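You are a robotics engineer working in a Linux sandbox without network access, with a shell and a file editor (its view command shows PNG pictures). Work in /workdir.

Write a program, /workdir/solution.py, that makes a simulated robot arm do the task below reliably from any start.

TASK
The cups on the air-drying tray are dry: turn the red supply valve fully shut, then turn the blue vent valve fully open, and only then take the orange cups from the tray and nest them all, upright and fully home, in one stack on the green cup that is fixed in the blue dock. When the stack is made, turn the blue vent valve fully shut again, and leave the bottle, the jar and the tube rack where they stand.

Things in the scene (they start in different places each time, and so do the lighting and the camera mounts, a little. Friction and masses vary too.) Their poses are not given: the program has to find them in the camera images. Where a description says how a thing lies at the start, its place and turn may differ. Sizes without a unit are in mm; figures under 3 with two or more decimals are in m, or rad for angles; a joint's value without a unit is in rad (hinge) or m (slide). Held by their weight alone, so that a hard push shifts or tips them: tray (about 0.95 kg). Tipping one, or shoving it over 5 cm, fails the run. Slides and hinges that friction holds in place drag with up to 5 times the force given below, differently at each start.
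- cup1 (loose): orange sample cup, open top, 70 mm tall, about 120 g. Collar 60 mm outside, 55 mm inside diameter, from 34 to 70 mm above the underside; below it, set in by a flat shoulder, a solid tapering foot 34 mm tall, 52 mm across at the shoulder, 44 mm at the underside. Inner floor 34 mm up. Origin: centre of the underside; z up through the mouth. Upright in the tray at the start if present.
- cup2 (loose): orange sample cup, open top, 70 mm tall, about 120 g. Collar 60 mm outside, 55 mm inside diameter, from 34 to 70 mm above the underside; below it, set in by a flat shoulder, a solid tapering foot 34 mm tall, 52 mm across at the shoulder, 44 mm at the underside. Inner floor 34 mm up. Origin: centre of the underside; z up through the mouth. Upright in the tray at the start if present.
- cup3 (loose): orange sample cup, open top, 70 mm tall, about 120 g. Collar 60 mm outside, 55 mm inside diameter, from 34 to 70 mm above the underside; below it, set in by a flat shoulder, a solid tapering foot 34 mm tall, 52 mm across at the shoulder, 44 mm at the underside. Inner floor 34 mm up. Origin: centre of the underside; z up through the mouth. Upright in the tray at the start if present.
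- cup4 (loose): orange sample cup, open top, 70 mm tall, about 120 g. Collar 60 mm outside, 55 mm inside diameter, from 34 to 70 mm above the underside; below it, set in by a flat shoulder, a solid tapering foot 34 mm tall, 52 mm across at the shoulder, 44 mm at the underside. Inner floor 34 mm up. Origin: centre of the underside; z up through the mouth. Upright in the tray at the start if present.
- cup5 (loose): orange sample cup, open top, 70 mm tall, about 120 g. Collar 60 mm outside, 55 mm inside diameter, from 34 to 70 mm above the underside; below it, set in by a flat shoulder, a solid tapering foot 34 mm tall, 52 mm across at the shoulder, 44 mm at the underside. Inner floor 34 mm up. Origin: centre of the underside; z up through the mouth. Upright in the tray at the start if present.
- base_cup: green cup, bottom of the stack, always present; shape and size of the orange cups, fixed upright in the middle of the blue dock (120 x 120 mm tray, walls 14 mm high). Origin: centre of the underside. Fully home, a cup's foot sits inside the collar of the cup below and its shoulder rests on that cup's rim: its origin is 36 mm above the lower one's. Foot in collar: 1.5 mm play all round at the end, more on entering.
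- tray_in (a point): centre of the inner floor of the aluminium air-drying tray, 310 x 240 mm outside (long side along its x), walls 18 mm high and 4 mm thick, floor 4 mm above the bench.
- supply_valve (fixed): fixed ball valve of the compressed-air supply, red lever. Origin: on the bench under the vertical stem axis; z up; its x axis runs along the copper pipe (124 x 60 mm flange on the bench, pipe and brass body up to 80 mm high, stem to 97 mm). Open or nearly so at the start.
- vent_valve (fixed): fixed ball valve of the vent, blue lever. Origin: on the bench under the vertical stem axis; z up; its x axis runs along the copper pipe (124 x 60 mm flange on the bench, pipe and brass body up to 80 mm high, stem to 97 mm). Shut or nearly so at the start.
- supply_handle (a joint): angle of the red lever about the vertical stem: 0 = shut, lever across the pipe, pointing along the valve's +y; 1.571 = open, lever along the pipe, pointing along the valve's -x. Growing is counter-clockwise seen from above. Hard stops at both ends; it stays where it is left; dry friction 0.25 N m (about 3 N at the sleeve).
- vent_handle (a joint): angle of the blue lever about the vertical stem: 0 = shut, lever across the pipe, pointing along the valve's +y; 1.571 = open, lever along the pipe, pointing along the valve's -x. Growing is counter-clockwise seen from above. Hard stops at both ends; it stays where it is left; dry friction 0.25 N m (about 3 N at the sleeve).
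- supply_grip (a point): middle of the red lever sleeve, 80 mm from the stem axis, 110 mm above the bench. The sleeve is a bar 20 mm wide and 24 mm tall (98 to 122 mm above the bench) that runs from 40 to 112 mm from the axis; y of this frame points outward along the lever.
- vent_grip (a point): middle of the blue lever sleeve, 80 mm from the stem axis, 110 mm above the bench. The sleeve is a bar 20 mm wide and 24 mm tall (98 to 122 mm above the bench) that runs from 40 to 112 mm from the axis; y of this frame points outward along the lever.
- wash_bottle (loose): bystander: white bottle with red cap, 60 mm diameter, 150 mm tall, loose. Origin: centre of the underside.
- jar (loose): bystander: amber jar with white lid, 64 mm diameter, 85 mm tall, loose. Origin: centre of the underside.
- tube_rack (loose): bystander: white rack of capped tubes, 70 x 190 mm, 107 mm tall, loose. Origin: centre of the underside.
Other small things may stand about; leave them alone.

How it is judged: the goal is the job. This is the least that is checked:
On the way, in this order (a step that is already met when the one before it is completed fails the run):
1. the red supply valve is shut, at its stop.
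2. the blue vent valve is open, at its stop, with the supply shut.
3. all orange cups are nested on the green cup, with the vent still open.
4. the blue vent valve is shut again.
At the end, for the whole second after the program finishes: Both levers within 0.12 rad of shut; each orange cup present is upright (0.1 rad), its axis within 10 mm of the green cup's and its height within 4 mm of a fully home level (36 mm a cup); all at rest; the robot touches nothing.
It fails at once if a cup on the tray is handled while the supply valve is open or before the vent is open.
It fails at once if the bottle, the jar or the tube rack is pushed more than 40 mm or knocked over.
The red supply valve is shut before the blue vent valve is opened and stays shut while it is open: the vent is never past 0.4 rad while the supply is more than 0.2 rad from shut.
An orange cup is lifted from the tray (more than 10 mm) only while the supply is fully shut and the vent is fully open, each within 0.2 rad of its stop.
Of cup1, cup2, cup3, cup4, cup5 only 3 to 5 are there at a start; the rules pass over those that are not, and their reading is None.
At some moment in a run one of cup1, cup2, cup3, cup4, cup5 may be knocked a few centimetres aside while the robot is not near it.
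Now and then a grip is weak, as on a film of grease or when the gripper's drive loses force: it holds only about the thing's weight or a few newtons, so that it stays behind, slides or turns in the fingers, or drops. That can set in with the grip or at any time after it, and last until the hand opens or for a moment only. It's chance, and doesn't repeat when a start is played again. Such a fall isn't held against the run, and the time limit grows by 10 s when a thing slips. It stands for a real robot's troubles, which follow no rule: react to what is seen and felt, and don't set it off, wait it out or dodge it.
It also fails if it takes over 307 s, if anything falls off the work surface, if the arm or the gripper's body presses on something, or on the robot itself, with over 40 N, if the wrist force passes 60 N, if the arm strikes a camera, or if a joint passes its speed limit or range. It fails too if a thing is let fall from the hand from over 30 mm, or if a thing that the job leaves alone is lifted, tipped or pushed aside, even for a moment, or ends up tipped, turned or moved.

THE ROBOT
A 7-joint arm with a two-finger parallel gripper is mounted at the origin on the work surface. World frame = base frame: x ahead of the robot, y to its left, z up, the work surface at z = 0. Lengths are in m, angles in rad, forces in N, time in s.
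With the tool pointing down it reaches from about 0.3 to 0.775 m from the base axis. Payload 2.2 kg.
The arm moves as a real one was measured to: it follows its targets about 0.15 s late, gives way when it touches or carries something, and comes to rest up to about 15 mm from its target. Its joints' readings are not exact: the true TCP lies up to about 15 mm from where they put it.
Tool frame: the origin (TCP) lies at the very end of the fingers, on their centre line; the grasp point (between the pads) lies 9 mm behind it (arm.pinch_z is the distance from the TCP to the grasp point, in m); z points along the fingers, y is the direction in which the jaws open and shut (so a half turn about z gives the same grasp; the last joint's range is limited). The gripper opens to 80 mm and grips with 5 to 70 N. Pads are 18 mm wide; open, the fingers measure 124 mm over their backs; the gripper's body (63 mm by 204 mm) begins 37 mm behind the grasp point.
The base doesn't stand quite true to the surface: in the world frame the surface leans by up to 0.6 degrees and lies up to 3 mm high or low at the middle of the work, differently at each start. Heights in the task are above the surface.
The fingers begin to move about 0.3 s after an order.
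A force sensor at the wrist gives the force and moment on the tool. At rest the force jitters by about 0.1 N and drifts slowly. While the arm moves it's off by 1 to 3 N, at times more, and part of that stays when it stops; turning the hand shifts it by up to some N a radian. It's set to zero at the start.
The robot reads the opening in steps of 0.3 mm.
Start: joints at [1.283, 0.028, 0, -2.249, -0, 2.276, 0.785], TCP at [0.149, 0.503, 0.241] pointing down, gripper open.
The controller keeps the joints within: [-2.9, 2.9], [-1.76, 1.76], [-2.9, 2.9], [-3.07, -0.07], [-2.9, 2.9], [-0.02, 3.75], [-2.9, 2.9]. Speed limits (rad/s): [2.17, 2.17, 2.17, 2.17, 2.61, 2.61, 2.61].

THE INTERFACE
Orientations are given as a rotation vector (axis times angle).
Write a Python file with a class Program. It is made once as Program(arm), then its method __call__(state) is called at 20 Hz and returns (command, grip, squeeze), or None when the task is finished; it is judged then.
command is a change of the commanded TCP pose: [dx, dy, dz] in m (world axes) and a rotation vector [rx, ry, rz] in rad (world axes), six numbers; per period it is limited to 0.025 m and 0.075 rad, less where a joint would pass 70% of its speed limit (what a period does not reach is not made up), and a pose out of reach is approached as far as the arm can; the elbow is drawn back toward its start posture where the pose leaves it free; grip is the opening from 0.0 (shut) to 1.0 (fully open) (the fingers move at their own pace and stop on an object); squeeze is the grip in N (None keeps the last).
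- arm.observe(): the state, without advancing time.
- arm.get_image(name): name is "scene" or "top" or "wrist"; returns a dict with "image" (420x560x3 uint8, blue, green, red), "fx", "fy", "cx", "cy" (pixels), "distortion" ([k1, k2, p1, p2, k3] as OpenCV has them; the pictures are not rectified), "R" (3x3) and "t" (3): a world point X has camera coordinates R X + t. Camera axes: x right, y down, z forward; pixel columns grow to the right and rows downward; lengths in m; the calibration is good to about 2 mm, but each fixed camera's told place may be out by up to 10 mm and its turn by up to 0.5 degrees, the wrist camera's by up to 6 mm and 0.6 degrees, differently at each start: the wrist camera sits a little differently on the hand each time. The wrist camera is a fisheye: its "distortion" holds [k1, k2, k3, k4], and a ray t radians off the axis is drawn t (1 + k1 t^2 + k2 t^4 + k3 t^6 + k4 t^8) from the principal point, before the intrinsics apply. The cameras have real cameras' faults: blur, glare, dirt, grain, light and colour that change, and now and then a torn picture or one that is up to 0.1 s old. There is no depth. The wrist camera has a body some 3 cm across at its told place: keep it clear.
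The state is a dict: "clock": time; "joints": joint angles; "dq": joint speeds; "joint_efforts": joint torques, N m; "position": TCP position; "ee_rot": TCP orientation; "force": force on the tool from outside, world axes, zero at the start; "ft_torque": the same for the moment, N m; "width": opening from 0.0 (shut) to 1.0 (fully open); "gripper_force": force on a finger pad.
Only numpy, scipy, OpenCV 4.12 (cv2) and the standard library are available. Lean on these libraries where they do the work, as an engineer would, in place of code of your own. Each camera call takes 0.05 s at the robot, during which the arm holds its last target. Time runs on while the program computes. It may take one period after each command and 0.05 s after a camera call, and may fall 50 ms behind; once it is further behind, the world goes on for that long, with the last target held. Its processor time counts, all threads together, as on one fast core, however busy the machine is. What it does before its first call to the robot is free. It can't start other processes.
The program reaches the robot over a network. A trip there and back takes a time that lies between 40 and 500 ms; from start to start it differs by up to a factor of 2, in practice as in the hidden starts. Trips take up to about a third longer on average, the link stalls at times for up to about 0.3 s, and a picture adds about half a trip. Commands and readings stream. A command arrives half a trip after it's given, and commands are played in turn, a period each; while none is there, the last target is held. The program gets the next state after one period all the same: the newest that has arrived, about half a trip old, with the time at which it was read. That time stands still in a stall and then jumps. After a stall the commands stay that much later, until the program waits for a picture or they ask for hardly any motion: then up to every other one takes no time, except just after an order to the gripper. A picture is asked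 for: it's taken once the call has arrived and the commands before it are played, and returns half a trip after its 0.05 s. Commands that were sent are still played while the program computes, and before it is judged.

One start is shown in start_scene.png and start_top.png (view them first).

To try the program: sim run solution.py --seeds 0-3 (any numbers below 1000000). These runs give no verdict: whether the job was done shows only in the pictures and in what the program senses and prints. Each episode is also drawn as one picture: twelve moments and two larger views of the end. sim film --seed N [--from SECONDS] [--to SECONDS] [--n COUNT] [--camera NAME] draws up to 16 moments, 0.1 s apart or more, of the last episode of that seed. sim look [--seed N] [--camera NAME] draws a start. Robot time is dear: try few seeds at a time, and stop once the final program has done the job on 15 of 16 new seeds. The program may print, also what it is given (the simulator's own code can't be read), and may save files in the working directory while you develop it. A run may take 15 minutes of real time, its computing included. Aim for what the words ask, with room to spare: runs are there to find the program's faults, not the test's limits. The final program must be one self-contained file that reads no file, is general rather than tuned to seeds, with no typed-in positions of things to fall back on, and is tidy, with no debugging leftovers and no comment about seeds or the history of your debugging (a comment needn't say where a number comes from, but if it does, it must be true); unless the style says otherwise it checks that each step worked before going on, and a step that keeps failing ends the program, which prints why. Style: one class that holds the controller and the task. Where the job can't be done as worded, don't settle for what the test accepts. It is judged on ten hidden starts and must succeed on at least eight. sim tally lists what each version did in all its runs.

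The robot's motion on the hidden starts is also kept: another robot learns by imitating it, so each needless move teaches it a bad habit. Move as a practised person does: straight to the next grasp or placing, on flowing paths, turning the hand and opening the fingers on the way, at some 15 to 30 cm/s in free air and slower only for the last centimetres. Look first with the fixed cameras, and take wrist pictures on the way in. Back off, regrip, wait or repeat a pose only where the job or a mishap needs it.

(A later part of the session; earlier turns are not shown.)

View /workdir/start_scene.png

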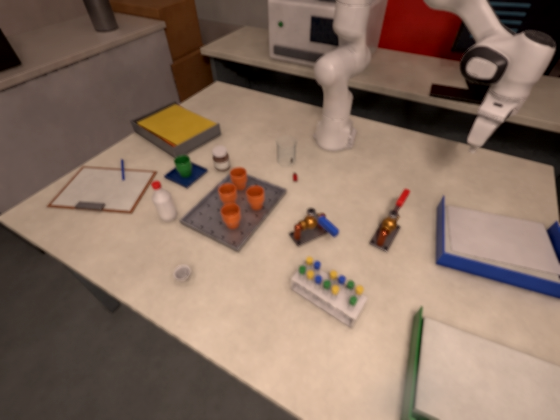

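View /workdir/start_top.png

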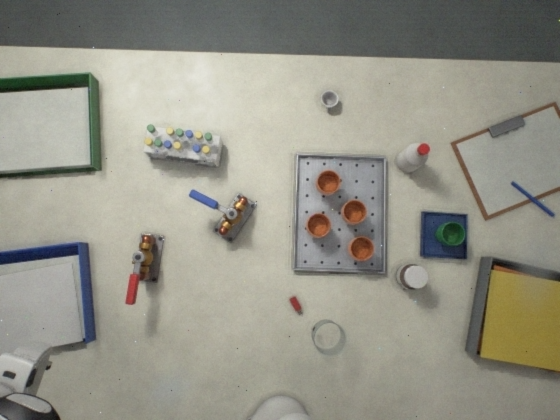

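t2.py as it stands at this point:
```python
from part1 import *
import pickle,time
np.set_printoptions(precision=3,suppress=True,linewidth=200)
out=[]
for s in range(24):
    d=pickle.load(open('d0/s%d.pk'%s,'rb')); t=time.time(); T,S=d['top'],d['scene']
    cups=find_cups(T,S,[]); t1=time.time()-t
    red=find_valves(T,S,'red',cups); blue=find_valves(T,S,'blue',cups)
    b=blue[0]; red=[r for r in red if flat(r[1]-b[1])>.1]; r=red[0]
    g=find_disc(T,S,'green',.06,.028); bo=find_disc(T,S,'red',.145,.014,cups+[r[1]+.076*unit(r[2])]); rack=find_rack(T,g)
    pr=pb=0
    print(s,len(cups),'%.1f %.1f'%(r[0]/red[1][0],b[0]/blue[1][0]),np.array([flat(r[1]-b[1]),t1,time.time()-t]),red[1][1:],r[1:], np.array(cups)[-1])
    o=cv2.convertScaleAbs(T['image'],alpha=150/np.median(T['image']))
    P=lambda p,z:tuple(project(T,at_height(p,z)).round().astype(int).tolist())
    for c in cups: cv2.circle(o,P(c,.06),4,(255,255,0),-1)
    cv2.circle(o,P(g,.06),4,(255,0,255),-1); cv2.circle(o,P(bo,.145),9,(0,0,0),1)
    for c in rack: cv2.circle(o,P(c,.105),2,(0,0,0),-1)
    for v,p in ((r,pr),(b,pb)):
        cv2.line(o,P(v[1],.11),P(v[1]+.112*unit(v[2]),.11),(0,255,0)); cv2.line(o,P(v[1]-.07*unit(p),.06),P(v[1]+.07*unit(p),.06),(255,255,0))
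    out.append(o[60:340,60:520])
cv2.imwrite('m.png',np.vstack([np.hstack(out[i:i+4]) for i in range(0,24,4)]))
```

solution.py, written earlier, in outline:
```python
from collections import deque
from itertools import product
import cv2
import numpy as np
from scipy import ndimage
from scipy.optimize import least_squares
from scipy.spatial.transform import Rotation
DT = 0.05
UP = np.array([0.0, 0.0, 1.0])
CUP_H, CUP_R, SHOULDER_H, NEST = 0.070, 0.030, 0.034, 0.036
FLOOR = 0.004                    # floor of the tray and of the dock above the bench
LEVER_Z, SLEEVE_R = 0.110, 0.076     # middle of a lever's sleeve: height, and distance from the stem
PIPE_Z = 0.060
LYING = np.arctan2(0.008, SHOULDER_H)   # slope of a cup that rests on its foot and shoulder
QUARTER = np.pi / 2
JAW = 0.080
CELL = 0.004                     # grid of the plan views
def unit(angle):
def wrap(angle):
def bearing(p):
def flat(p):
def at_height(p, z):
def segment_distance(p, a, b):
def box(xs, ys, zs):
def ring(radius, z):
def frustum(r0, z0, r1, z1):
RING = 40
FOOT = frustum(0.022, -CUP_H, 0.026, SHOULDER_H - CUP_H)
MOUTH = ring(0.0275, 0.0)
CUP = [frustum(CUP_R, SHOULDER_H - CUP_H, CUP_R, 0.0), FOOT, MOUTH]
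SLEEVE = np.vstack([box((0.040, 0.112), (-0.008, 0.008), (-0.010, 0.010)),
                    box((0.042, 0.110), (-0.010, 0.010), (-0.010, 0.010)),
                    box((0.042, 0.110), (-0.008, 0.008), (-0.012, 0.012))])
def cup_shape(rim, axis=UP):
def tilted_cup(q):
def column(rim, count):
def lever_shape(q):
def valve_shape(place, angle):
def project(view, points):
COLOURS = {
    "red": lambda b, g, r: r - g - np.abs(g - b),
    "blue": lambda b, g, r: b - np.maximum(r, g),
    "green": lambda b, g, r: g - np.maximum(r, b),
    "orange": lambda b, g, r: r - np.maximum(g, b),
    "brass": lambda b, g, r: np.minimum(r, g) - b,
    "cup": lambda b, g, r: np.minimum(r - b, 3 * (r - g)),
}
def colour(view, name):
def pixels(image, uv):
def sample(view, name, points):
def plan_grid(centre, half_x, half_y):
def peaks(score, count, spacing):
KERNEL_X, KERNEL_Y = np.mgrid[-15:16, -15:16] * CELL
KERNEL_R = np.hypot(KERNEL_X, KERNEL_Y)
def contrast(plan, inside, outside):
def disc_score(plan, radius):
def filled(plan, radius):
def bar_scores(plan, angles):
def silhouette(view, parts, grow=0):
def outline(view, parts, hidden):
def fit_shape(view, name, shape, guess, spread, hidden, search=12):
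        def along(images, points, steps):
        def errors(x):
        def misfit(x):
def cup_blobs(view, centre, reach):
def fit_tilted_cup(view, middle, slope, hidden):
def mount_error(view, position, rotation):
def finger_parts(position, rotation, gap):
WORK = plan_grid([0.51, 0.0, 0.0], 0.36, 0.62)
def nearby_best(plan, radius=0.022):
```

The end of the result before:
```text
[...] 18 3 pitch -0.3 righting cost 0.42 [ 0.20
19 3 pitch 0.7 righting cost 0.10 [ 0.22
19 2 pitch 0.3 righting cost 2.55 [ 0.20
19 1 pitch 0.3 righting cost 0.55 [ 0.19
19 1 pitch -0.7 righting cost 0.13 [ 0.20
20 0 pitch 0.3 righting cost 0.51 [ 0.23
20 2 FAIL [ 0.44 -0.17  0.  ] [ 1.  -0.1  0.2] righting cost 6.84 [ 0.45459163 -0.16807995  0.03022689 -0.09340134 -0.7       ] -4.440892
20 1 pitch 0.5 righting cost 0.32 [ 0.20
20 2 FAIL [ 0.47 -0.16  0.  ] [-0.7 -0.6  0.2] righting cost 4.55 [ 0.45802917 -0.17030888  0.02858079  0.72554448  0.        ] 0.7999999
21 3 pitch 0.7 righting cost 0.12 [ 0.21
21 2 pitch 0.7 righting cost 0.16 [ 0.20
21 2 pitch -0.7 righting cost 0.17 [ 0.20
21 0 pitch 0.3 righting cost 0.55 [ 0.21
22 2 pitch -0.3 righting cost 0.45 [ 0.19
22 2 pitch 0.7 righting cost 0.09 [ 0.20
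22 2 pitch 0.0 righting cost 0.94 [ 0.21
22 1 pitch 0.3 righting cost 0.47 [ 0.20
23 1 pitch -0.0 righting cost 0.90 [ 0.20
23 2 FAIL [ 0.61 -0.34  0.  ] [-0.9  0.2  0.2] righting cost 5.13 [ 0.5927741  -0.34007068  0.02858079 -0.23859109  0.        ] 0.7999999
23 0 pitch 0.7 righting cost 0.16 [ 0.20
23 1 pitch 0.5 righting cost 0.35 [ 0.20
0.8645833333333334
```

```bash
cd /workdir && cat > t2.py <<'P'
from solution import *
import pickle,time
np.set_printoptions(precision=3,suppress=True,linewidth=200)
class A:
    def __init__(s,d): s.d=d
    def get_image(s,n): return s.d[n]
    def observe(s): return {'clock':0}
out=[]
for s in range(24):
    d=pickle.load(open('d0/s%d.pk'%s,'rb')); T,S=d['top'],d['scene']
    p=Program(A(d)); p.state={'clock':0}; p.path=deque([0]); p.say=lambda t:0; p.survey()
    red=find_valves(T,S,'red',p.cups); blue=find_valves(T,S,'blue',p.cups); red=[r for r in red if flat(r[1]-blue[0][1])>.1]
    print(s,len(p.cups),'%.1f %.1f'%(red[0][0]/red[1][0],blue[0][0]/blue[1][0]),'dock',p.dock[:2],'red',p.supply['place'][:2],'blue',p.vent['place'][:2],'bottle',np.array(p.bystanders[0][:2]),len(p.bystanders))
    o=cv2.convertScaleAbs(T['image'],alpha=150/np.median(T['image']))
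    P=lambda p,z:tuple(project(T,at_height(p,z)).round().astype(int).tolist())
    for c in p.cups: cv2.circle(o,P(c,.06),4,(255,255,0),-1)
    cv2.circle(o,P(p.dock,.06),4,(255,0,255),-1); cv2.circle(o,P(p.bystanders[0],.145),9,(0,0,0),1)
    for c in p.bystanders[1:]: cv2.circle(o,P(c,.105),2,(0,0,0),-1)
    for v in (p.supply,p.vent):
        cv2.line(o,P(v['place'],.11),P(v['place']+.112*unit(v['angle']),.11),(0,255,0))
    cv2.putText(o,str(s),(70,85),0,.8,(0,0,255),2)
    out.append(o[60:340,60:520])
cv2.imwrite('m.png',np.vstack([np.hstack(out[i:i+4]) for i in range(0,24,4)]))
P
python3 t2.py
```

View /workdir/m.png

```text
0 3 30.2 39.3 dock [ 0.506 -0.364] red [0.506 0.212] blue [0.654 0.112] bottle [ 0.742 -0.32 ] 13
1 4 322.1 16.8 dock [ 0.514 -0.408] red [0.652 0.134] blue [0.444 0.293] bottle [ 0.702 -0.332] 13
2 4 115.2 29.4 dock [ 0.534 -0.268] red [0.661 0.222] blue [0.579 0.345] bottle [ 0.686 -0.336] 13
3 4 150.4 69.1 dock [ 0.502 -0.292] red [0.477 0.186] blue [0.542 0.3  ] bottle [ 0.722 -0.308] 13
4 5 120.2 216.4 dock [ 0.514 -0.42 ] red [0.461 0.326] blue [0.642 0.18 ] bottle [ 0.69  -0.336] 13
5 3 93.1 39.3 dock [ 0.434 -0.24 ] red [0.586 0.268] blue [0.376 0.329] bottle [ 0.73  -0.272] 13
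6 5 120.1 18.9 dock [ 0.578 -0.376] red [0.573 0.29 ] blue [0.37  0.236] bottle [ 0.762 -0.364] 13
7 3 609.1 119.2 dock [ 0.454 -0.344] red [0.389 0.315] blue [0.625 0.121] bottle [ 0.702 -0.344] 13
8 4 138.3 92.8 dock [ 0.594 -0.308] red [0.55  0.204] blue [0.369 0.213] bottle [ 0.714 -0.332] 13
9 4 8.3 22.6 dock [ 0.53 -0.2 ] red [0.645 0.342] blue [0.453 0.361] bottle [ 0.702 -0.288] 13
10 4 376.6 14.4 dock [ 0.498 -0.244] red [0.456 0.278] blue [0.616 0.246] bottle [ 0.734 -0.312] 13
11 3 135.9 21.0 dock [ 0.446 -0.348] red [0.345 0.366] blue [0.504 0.253] bottle [ 0.718 -0.264] 13
12 5 2864.4 41.6 dock [ 0.542 -0.36 ] red [0.505 0.314] blue [0.348 0.281] bottle [ 0.686 -0.276] 13
13 4 170.9 12.8 dock [ 0.498 -0.36 ] red [0.597 0.214] blue [0.391 0.237] bottle [ 0.746 -0.324] 13
14 5 245.7 106.8 dock [ 0.546 -0.308] red [0.625 0.254] blue [0.428 0.206] bottle [ 0.686 -0.32 ] 13
15 3 245.2 188.8 dock [ 0.502 -0.376] red [0.553 0.158] blue [0.407 0.317] bottle [ 0.75  -0.268] 13
16 4 551.7 43.4 dock [0.866 0.536] red [0.646 0.244] blue [0.41  0.248] bottle [ 0.706 -0.268] 13
17 5 47.1 45.1 dock [ 0.458 -0.272] red [0.521 0.319] blue [0.594 0.208] bottle [ 0.662 -0.316] 13
18 4 207.1 31.2 dock [ 0.578 -0.236] red [0.669 0.246] blue [0.415 0.325] bottle [ 0.706 -0.28 ] 13
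19 4 750.4 287.0 dock [ 0.522 -0.292] red [0.393 0.41 ] blue [0.555 0.266] bottle [ 0.742 -0.3  ] 13
20 3 116.0 22.6 dock [ 0.478 -0.272] red [0.613 0.257] blue [0.39 0.28] bottle [ 0.69  -0.324] 13
21 4 46.8 23.0 dock [ 0.51  -0.244] red [0.673 0.243] blue [0.563 0.397] bottle [ 0.726 -0.324] 13
22 3 143.4 24.8 dock [ 0.55  -0.208] red [0.517 0.342] blue [0.668 0.27 ] bottle [ 0.75  -0.276] 11
23 3 129.3 449.9 dock [ 0.53  -0.392] red [0.664 0.19 ] blue [0.436 0.337] bottle [ 0.73  -0.332] 8
```

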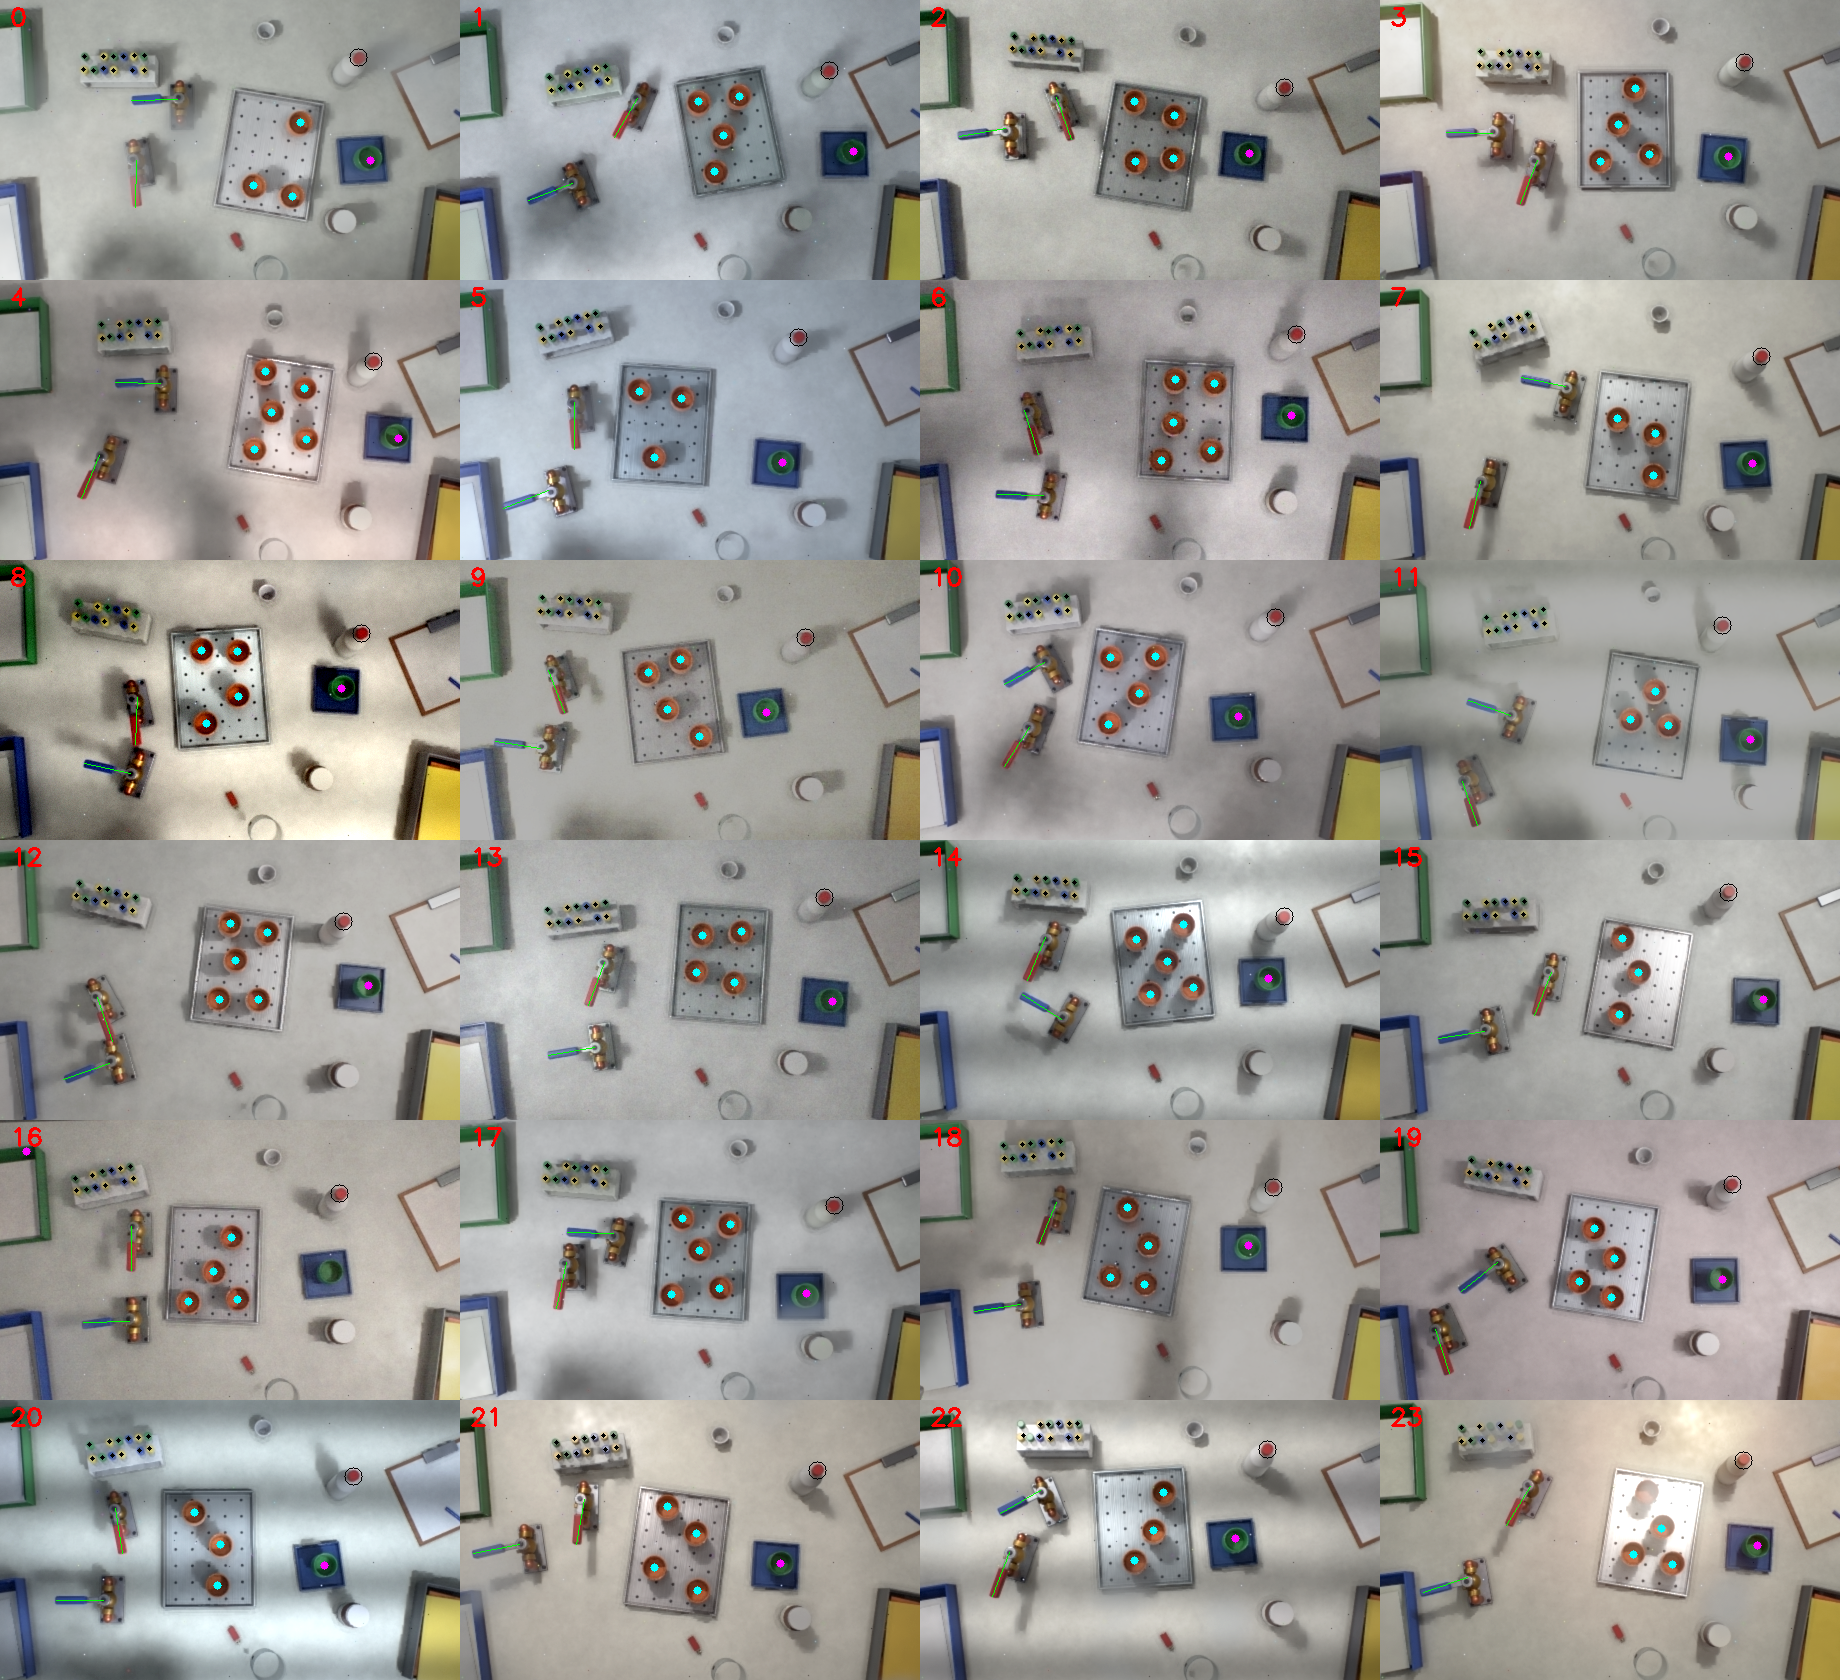

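```bash
cd /workdir && cat > t5.py <<'P'
from solution import *
import pickle
np.set_printoptions(precision=3,suppress=True,linewidth=200)
for s in range(24):
    d=pickle.load(open('d0/s%d.pk'%s,'rb')); T,S=d['top'],d['scene']
    sc=two_view_discs(T,S,'green',.059,.028)
    blue=cv2.filter2D(sample(T,'blue',WORK+.01*UP),-1,(np.abs(KERNEL_R-.048)<.01).astype(np.float32))
    f=lambda z:[z[ij] for ij in peaks(z,2,.15)]
    a=f(sc); z=sc*blue*(np.linalg.norm(WORK,axis=2)<.85); b=f(z); print(s,'%.1f %.1f'%(a[0]/a[1],b[0]/b[1]),WORK[peaks(z,1,.1)[0]]-WORK[peaks(sc,1,.1)[0]])
d=pickle.load(open('d0/s23.pk','rb')); T,S=d['top'],d['scene']
cups=find_cups(T,S,[])
middle=.059*UP
above=sample(T,'orange',WORK+middle); score=disc_score(above,.028); solid=nearby_best(filled(above,.019),.006); sec=nearby_best(filled(sample(S,'orange',WORK+middle),.017))
patch = box(*[np.linspace(-0.012, 0.012, 4)] * 2, [middle[2]])
for ij in peaks(score,14,.06): print(WORK[ij],np.array([score[ij],solid[ij],sec[ij]]),is_orange(T,WORK[ij]+patch),[sample(T,n,WORK[ij]+patch).mean() for n in('orange','brass')])
cv2.imwrite('m.png',np.hstack([cv2.resize(v['image'],None,fx=1.6,fy=1.6) for v in (T,S)]))
P
python3 t5.py
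```

View /workdir/m.png

```text
0 17.7 397.4 [ 0.004 -0.004  0.   ]
1 23.2 1039.9 [0. 0. 0.]
2 34.8 1560.1 [0. 0. 0.]
3 166.7 4050.4 [0. 0. 0.]
4 9.3 679.1 [0. 0. 0.]
5 28.4 1299.2 [0. 0. 0.]
6 21.3 1003.2 [ 0.    -0.004  0.   ]
7 37.3 2943.5 [ 0.004 -0.004  0.   ]
8 10.7 462.0 [ 0.    -0.004  0.   ]
9 28.6 1281.3 [0.004 0.    0.   ]
10 21.7 1186.6 [0. 0. 0.]
11 33.7 649.6 [0. 0. 0.]
12 4.1 125.2 [ 0.    -0.004  0.   ]
13 36.5 974.7 [0. 0. 0.]
14 6.5 383.9 [0. 0. 0.]
15 8.0 363.6 [ 0.    -0.004  0.   ]
16 1.0 74.7 [-0.34  -0.792  0.   ]
17 7.1 293.9 [0. 0. 0.]
18 19.8 2358.3 [0. 0. 0.]
19 3.0 173.3 [0. 0. 0.]
20 2.6 159.8 [0. 0. 0.]
21 41.2 6705.6 [ 0.    -0.004  0.   ]
22 6.2 1830.7 [0. 0. 0.]
23 17.1 1444.4 [0. 0. 0.]
[ 0.478 -0.172  0.   ] [0.157 0.152 0.531] True [np.float32(0.17587107), np.float32(0.07505762)]
[0.614 0.228 0.   ] [0.138 0.054 0.01 ] False [np.float32(0.22257361), np.float32(0.0043116724)]
[ 0.502 -0.072  0.   ] [0.135 0.127 0.529] True [np.float32(0.15373434), np.float32(0.06844436)]
[ 0.402 -0.56   0.   ] [0.089 0.043 0.062] False [np.float32(0.15617442), np.float32(0.098826945)]
[0.394 0.328 0.   ] [0.083 0.015 0.018] False [np.float32(0.11949885), np.float32(0.0890027)]
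[ 0.306 -0.036  0.   ] [0.078 0.008 0.   ] False [np.float32(0.1618899), np.float32(0.0031007822)]
[ 0.57  -0.144  0.   ] [0.065 0.056 0.521] True [np.float32(0.08429712), np.float32(0.030844945)]
[0.462 0.34  0.   ] [0.062 0.025 0.148] False [np.float32(0.116268925), np.float32(0.08375303)]
[ 0.75  -0.356  0.   ] [0.061 0.028 0.   ] True [np.float32(0.11824971), np.float32(0.030170325)]
[0.698 0.176 0.   ] [0.051 0.026 0.079] False [np.float32(0.10535459), np.float32(0.062295374)]
[ 0.21  -0.508  0.   ] [0.035 0.037 0.057] False [np.float32(0.07060444), np.float32(0.19002666)]
[ 0.666 -0.1    0.   ] [0.025 0.007 0.47 ] True [np.float32(0.028088123), np.float32(0.0024942337)]
[ 0.546 -0.524  0.   ] [0.025 0.    0.   ] False [np.float32(0.049788438), np.float32(0.03181482)]
[ 0.582 -0.5    0.   ] [0.022 0.006 0.   ] True [np.float32(0.05023503), np.float32(0.026315147)]
```

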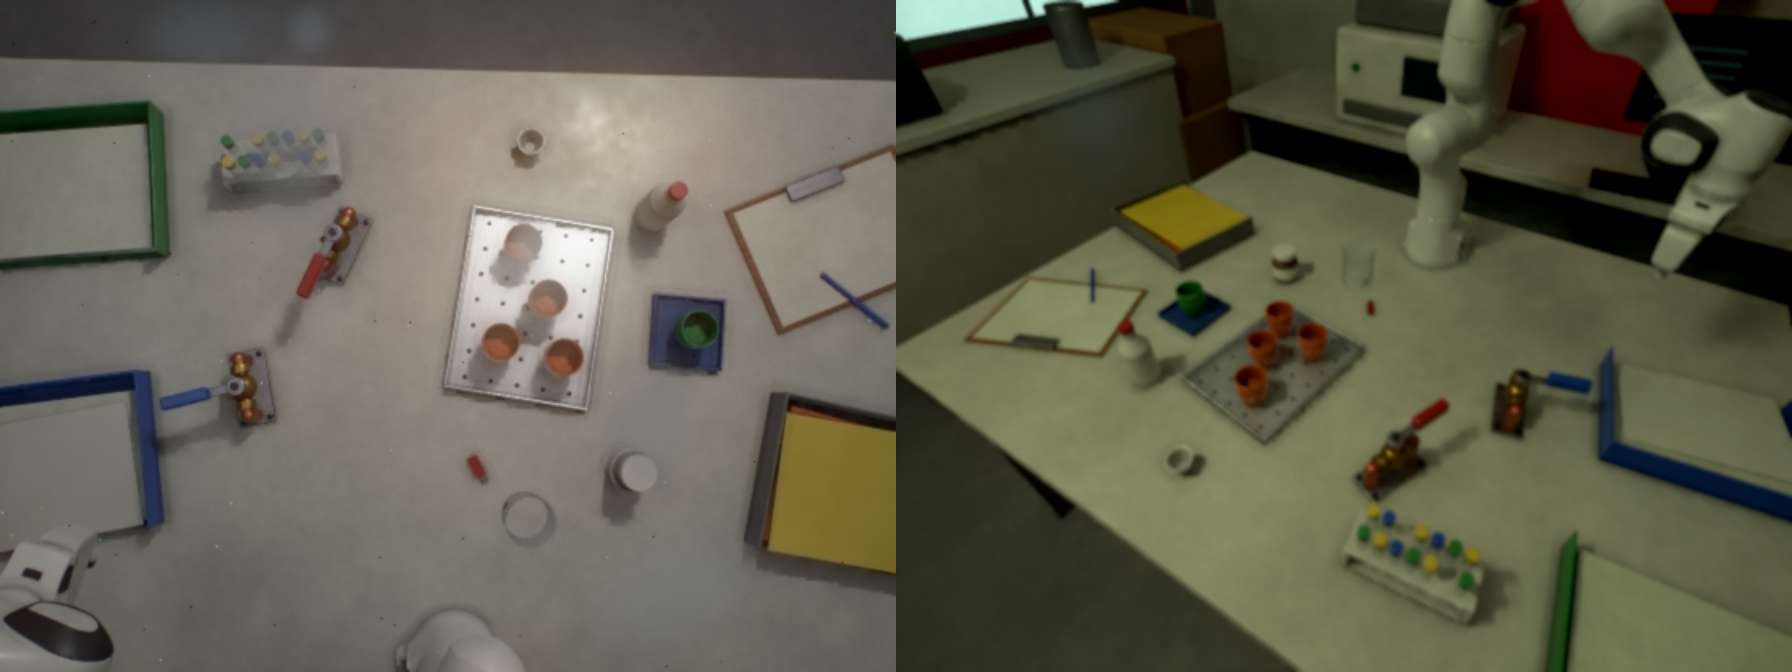

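```bash
cd /workdir && cat > t6.py <<'P'
from solution import *
import pickle
np.set_printoptions(precision=3,suppress=True,linewidth=200)
middle=.059*UP
patch = box(*[np.linspace(-0.012, 0.012, 4)] * 2, [middle[2]])
for s in range(24):
    d=pickle.load(open('d0/s%d.pk'%s,'rb')); T,S=d['top'],d['scene']
    cups=find_cups(T,S,[]); tray=np.median(cups,axis=0)
    hue=[sample(S,'brass',c+patch).mean()/sample(S,'orange',c+patch).mean() for c in cups]
    print(s,'side hue',np.array(hue),'top',np.array([sample(T,'brass',c+patch).mean()/sample(T,'orange',c+patch).mean() for c in cups]))
    for drop in ([None] if s!=23 else [None]):
        found = [part for cup in cups for part in cup_shape(cup + (FLOOR + CUP_H) * UP)]
        rest = pixels(colour(S,'orange') * (1 - silhouette(S, found, 5)), project(S,WORK+middle))
        solid = cv2.GaussianBlur(filled(rest, 0.021), (0, 0), 1.5)
        for ij in peaks(solid,5,.09):
            if solid[ij]>.06: print('     ',WORK[ij],'%.2f d %.2f hue %.2f'%(solid[ij],flat(WORK[ij]-tray),sample(S,'brass',WORK[ij]+patch).mean()/sample(S,'orange',WORK[ij]+patch).mean()))
P
python3 t6.py
```

```text
0 side hue [0.478 0.541 0.462] top [0.428 0.453 0.408]
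1 side hue [0.268 0.237 0.334 0.205] top [0.353 0.363 0.379 0.366]
2 side hue [0.631 0.651 0.614 0.627] top [0.497 0.473 0.432 0.43 ]
      [0.582 0.344 0.   ] 0.08 d 0.37 hue 1.74
3 side hue [0.536 0.546 0.543 0.545] top [0.401 0.39  0.385 0.417]
      [0.494 0.208 0.   ] 0.08 d 0.24 hue 1.23
      [ 0.262 -0.584  0.   ] 0.07 d 0.62 hue 3.57
      [0.558 0.304 0.   ] 0.07 d 0.34 hue 1.22
4 side hue [0.309 0.333 0.335 0.29  0.323] top [0.379 0.373 0.407 0.458 0.475]
5 side hue [0.204 0.227 0.246] top [0.295 0.318 0.301]
      [0.398 0.312 0.   ] 0.06 d 0.31 hue 0.93
6 side hue [0.445 0.321 0.245 0.44  0.342] top [0.47  0.488 0.465 0.468 0.484]
7 side hue [0.466 0.411 0.441] top [0.437 0.495 0.451]
      [ 0.286 -0.54   0.   ] 0.06 d 0.50 hue 4.90
8 side hue [0.326 0.194 0.111 0.183] top [0.136 0.103 0.193 0.243]
9 side hue [0.503 0.531 0.512 0.517] top [0.394 0.404 0.384 0.412]
      [ 0.226 -0.592  0.   ] 0.07 d 0.73 hue 3.46
10 side hue [0.303 0.228 0.235 0.206] top [0.364 0.374 0.363 0.364]
11 side hue [0.214 0.212 0.152] top [0.265 0.271 0.26 ]
12 side hue [0.199 0.35  0.232 0.198 0.317] top [0.412 0.464 0.407 0.375 0.42 ]
13 side hue [0.566 0.569 0.561 0.562] top [0.39  0.393 0.391 0.446]
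14 side hue [0.429 0.335 0.468 0.388 0.369] top [0.279 0.317 0.318 0.226 0.257]
      [0.47  0.208 0.   ] 0.12 d 0.28 hue 0.94
      [0.638 0.26  0.   ] 0.07 d 0.31 hue 1.37
      [ 0.302 -0.552  0.   ] 0.07 d 0.58 hue 3.57
      [ 0.382 -0.604  0.   ] 0.07 d 0.59 hue 3.76
      [ 0.314 -0.62   0.   ] 0.07 d 0.63 hue 3.72
15 side hue [0.156 0.185 0.16 ] top [0.33  0.339 0.305]
16 side hue [0.199 0.007 0.115 0.122] top [0.381 0.329 0.33  0.319]
      [0.446 0.268 0.   ] 0.06 d 0.25 hue 0.99
17 side hue [0.165 0.198 0.212 0.172 0.236] top [0.366 0.365 0.352 0.372 0.35 ]
18 side hue [0.224 0.137 0.214 0.233] top [0.421 0.41  0.425 0.416]
19 side hue [0.431 0.401 0.403 0.368] top [0.367 0.366 0.37  0.364]
      [0.382 0.4   0.   ] 0.06 d 0.42 hue 1.63
20 side hue [0.936 0.013 0.091] top [0.386 0.418 0.421]
      [ 0.418 -0.492  0.   ] 0.13 d 0.51 hue 1.14
      [ 0.426 -0.62   0.   ] 0.11 d 0.63 hue 0.85
21 side hue [0.375 0.384 0.375 0.359] top [0.421 0.417 0.432 0.437]
      [ 0.366 -0.576  0.   ] 0.09 d 0.61 hue 2.59
      [ 0.23 -0.62  0.  ] 0.09 d 0.70 hue 2.42
      [ 0.238 -0.548  0.   ] 0.09 d 0.63 hue 2.58
22 side hue [0.697 0.651 0.644] top [0.485 0.463 0.409]
23 side hue [0.209 0.198 0.204] top [0.427 0.445 0.366]
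      [ 0.67 -0.08  0.  ] 0.16 d 0.18 hue 0.59
      [0.666 0.224 0.   ] 0.07 d 0.40 hue 1.34
      [ 0.234 -0.62   0.   ] 0.06 d 0.55 hue 4.95
```

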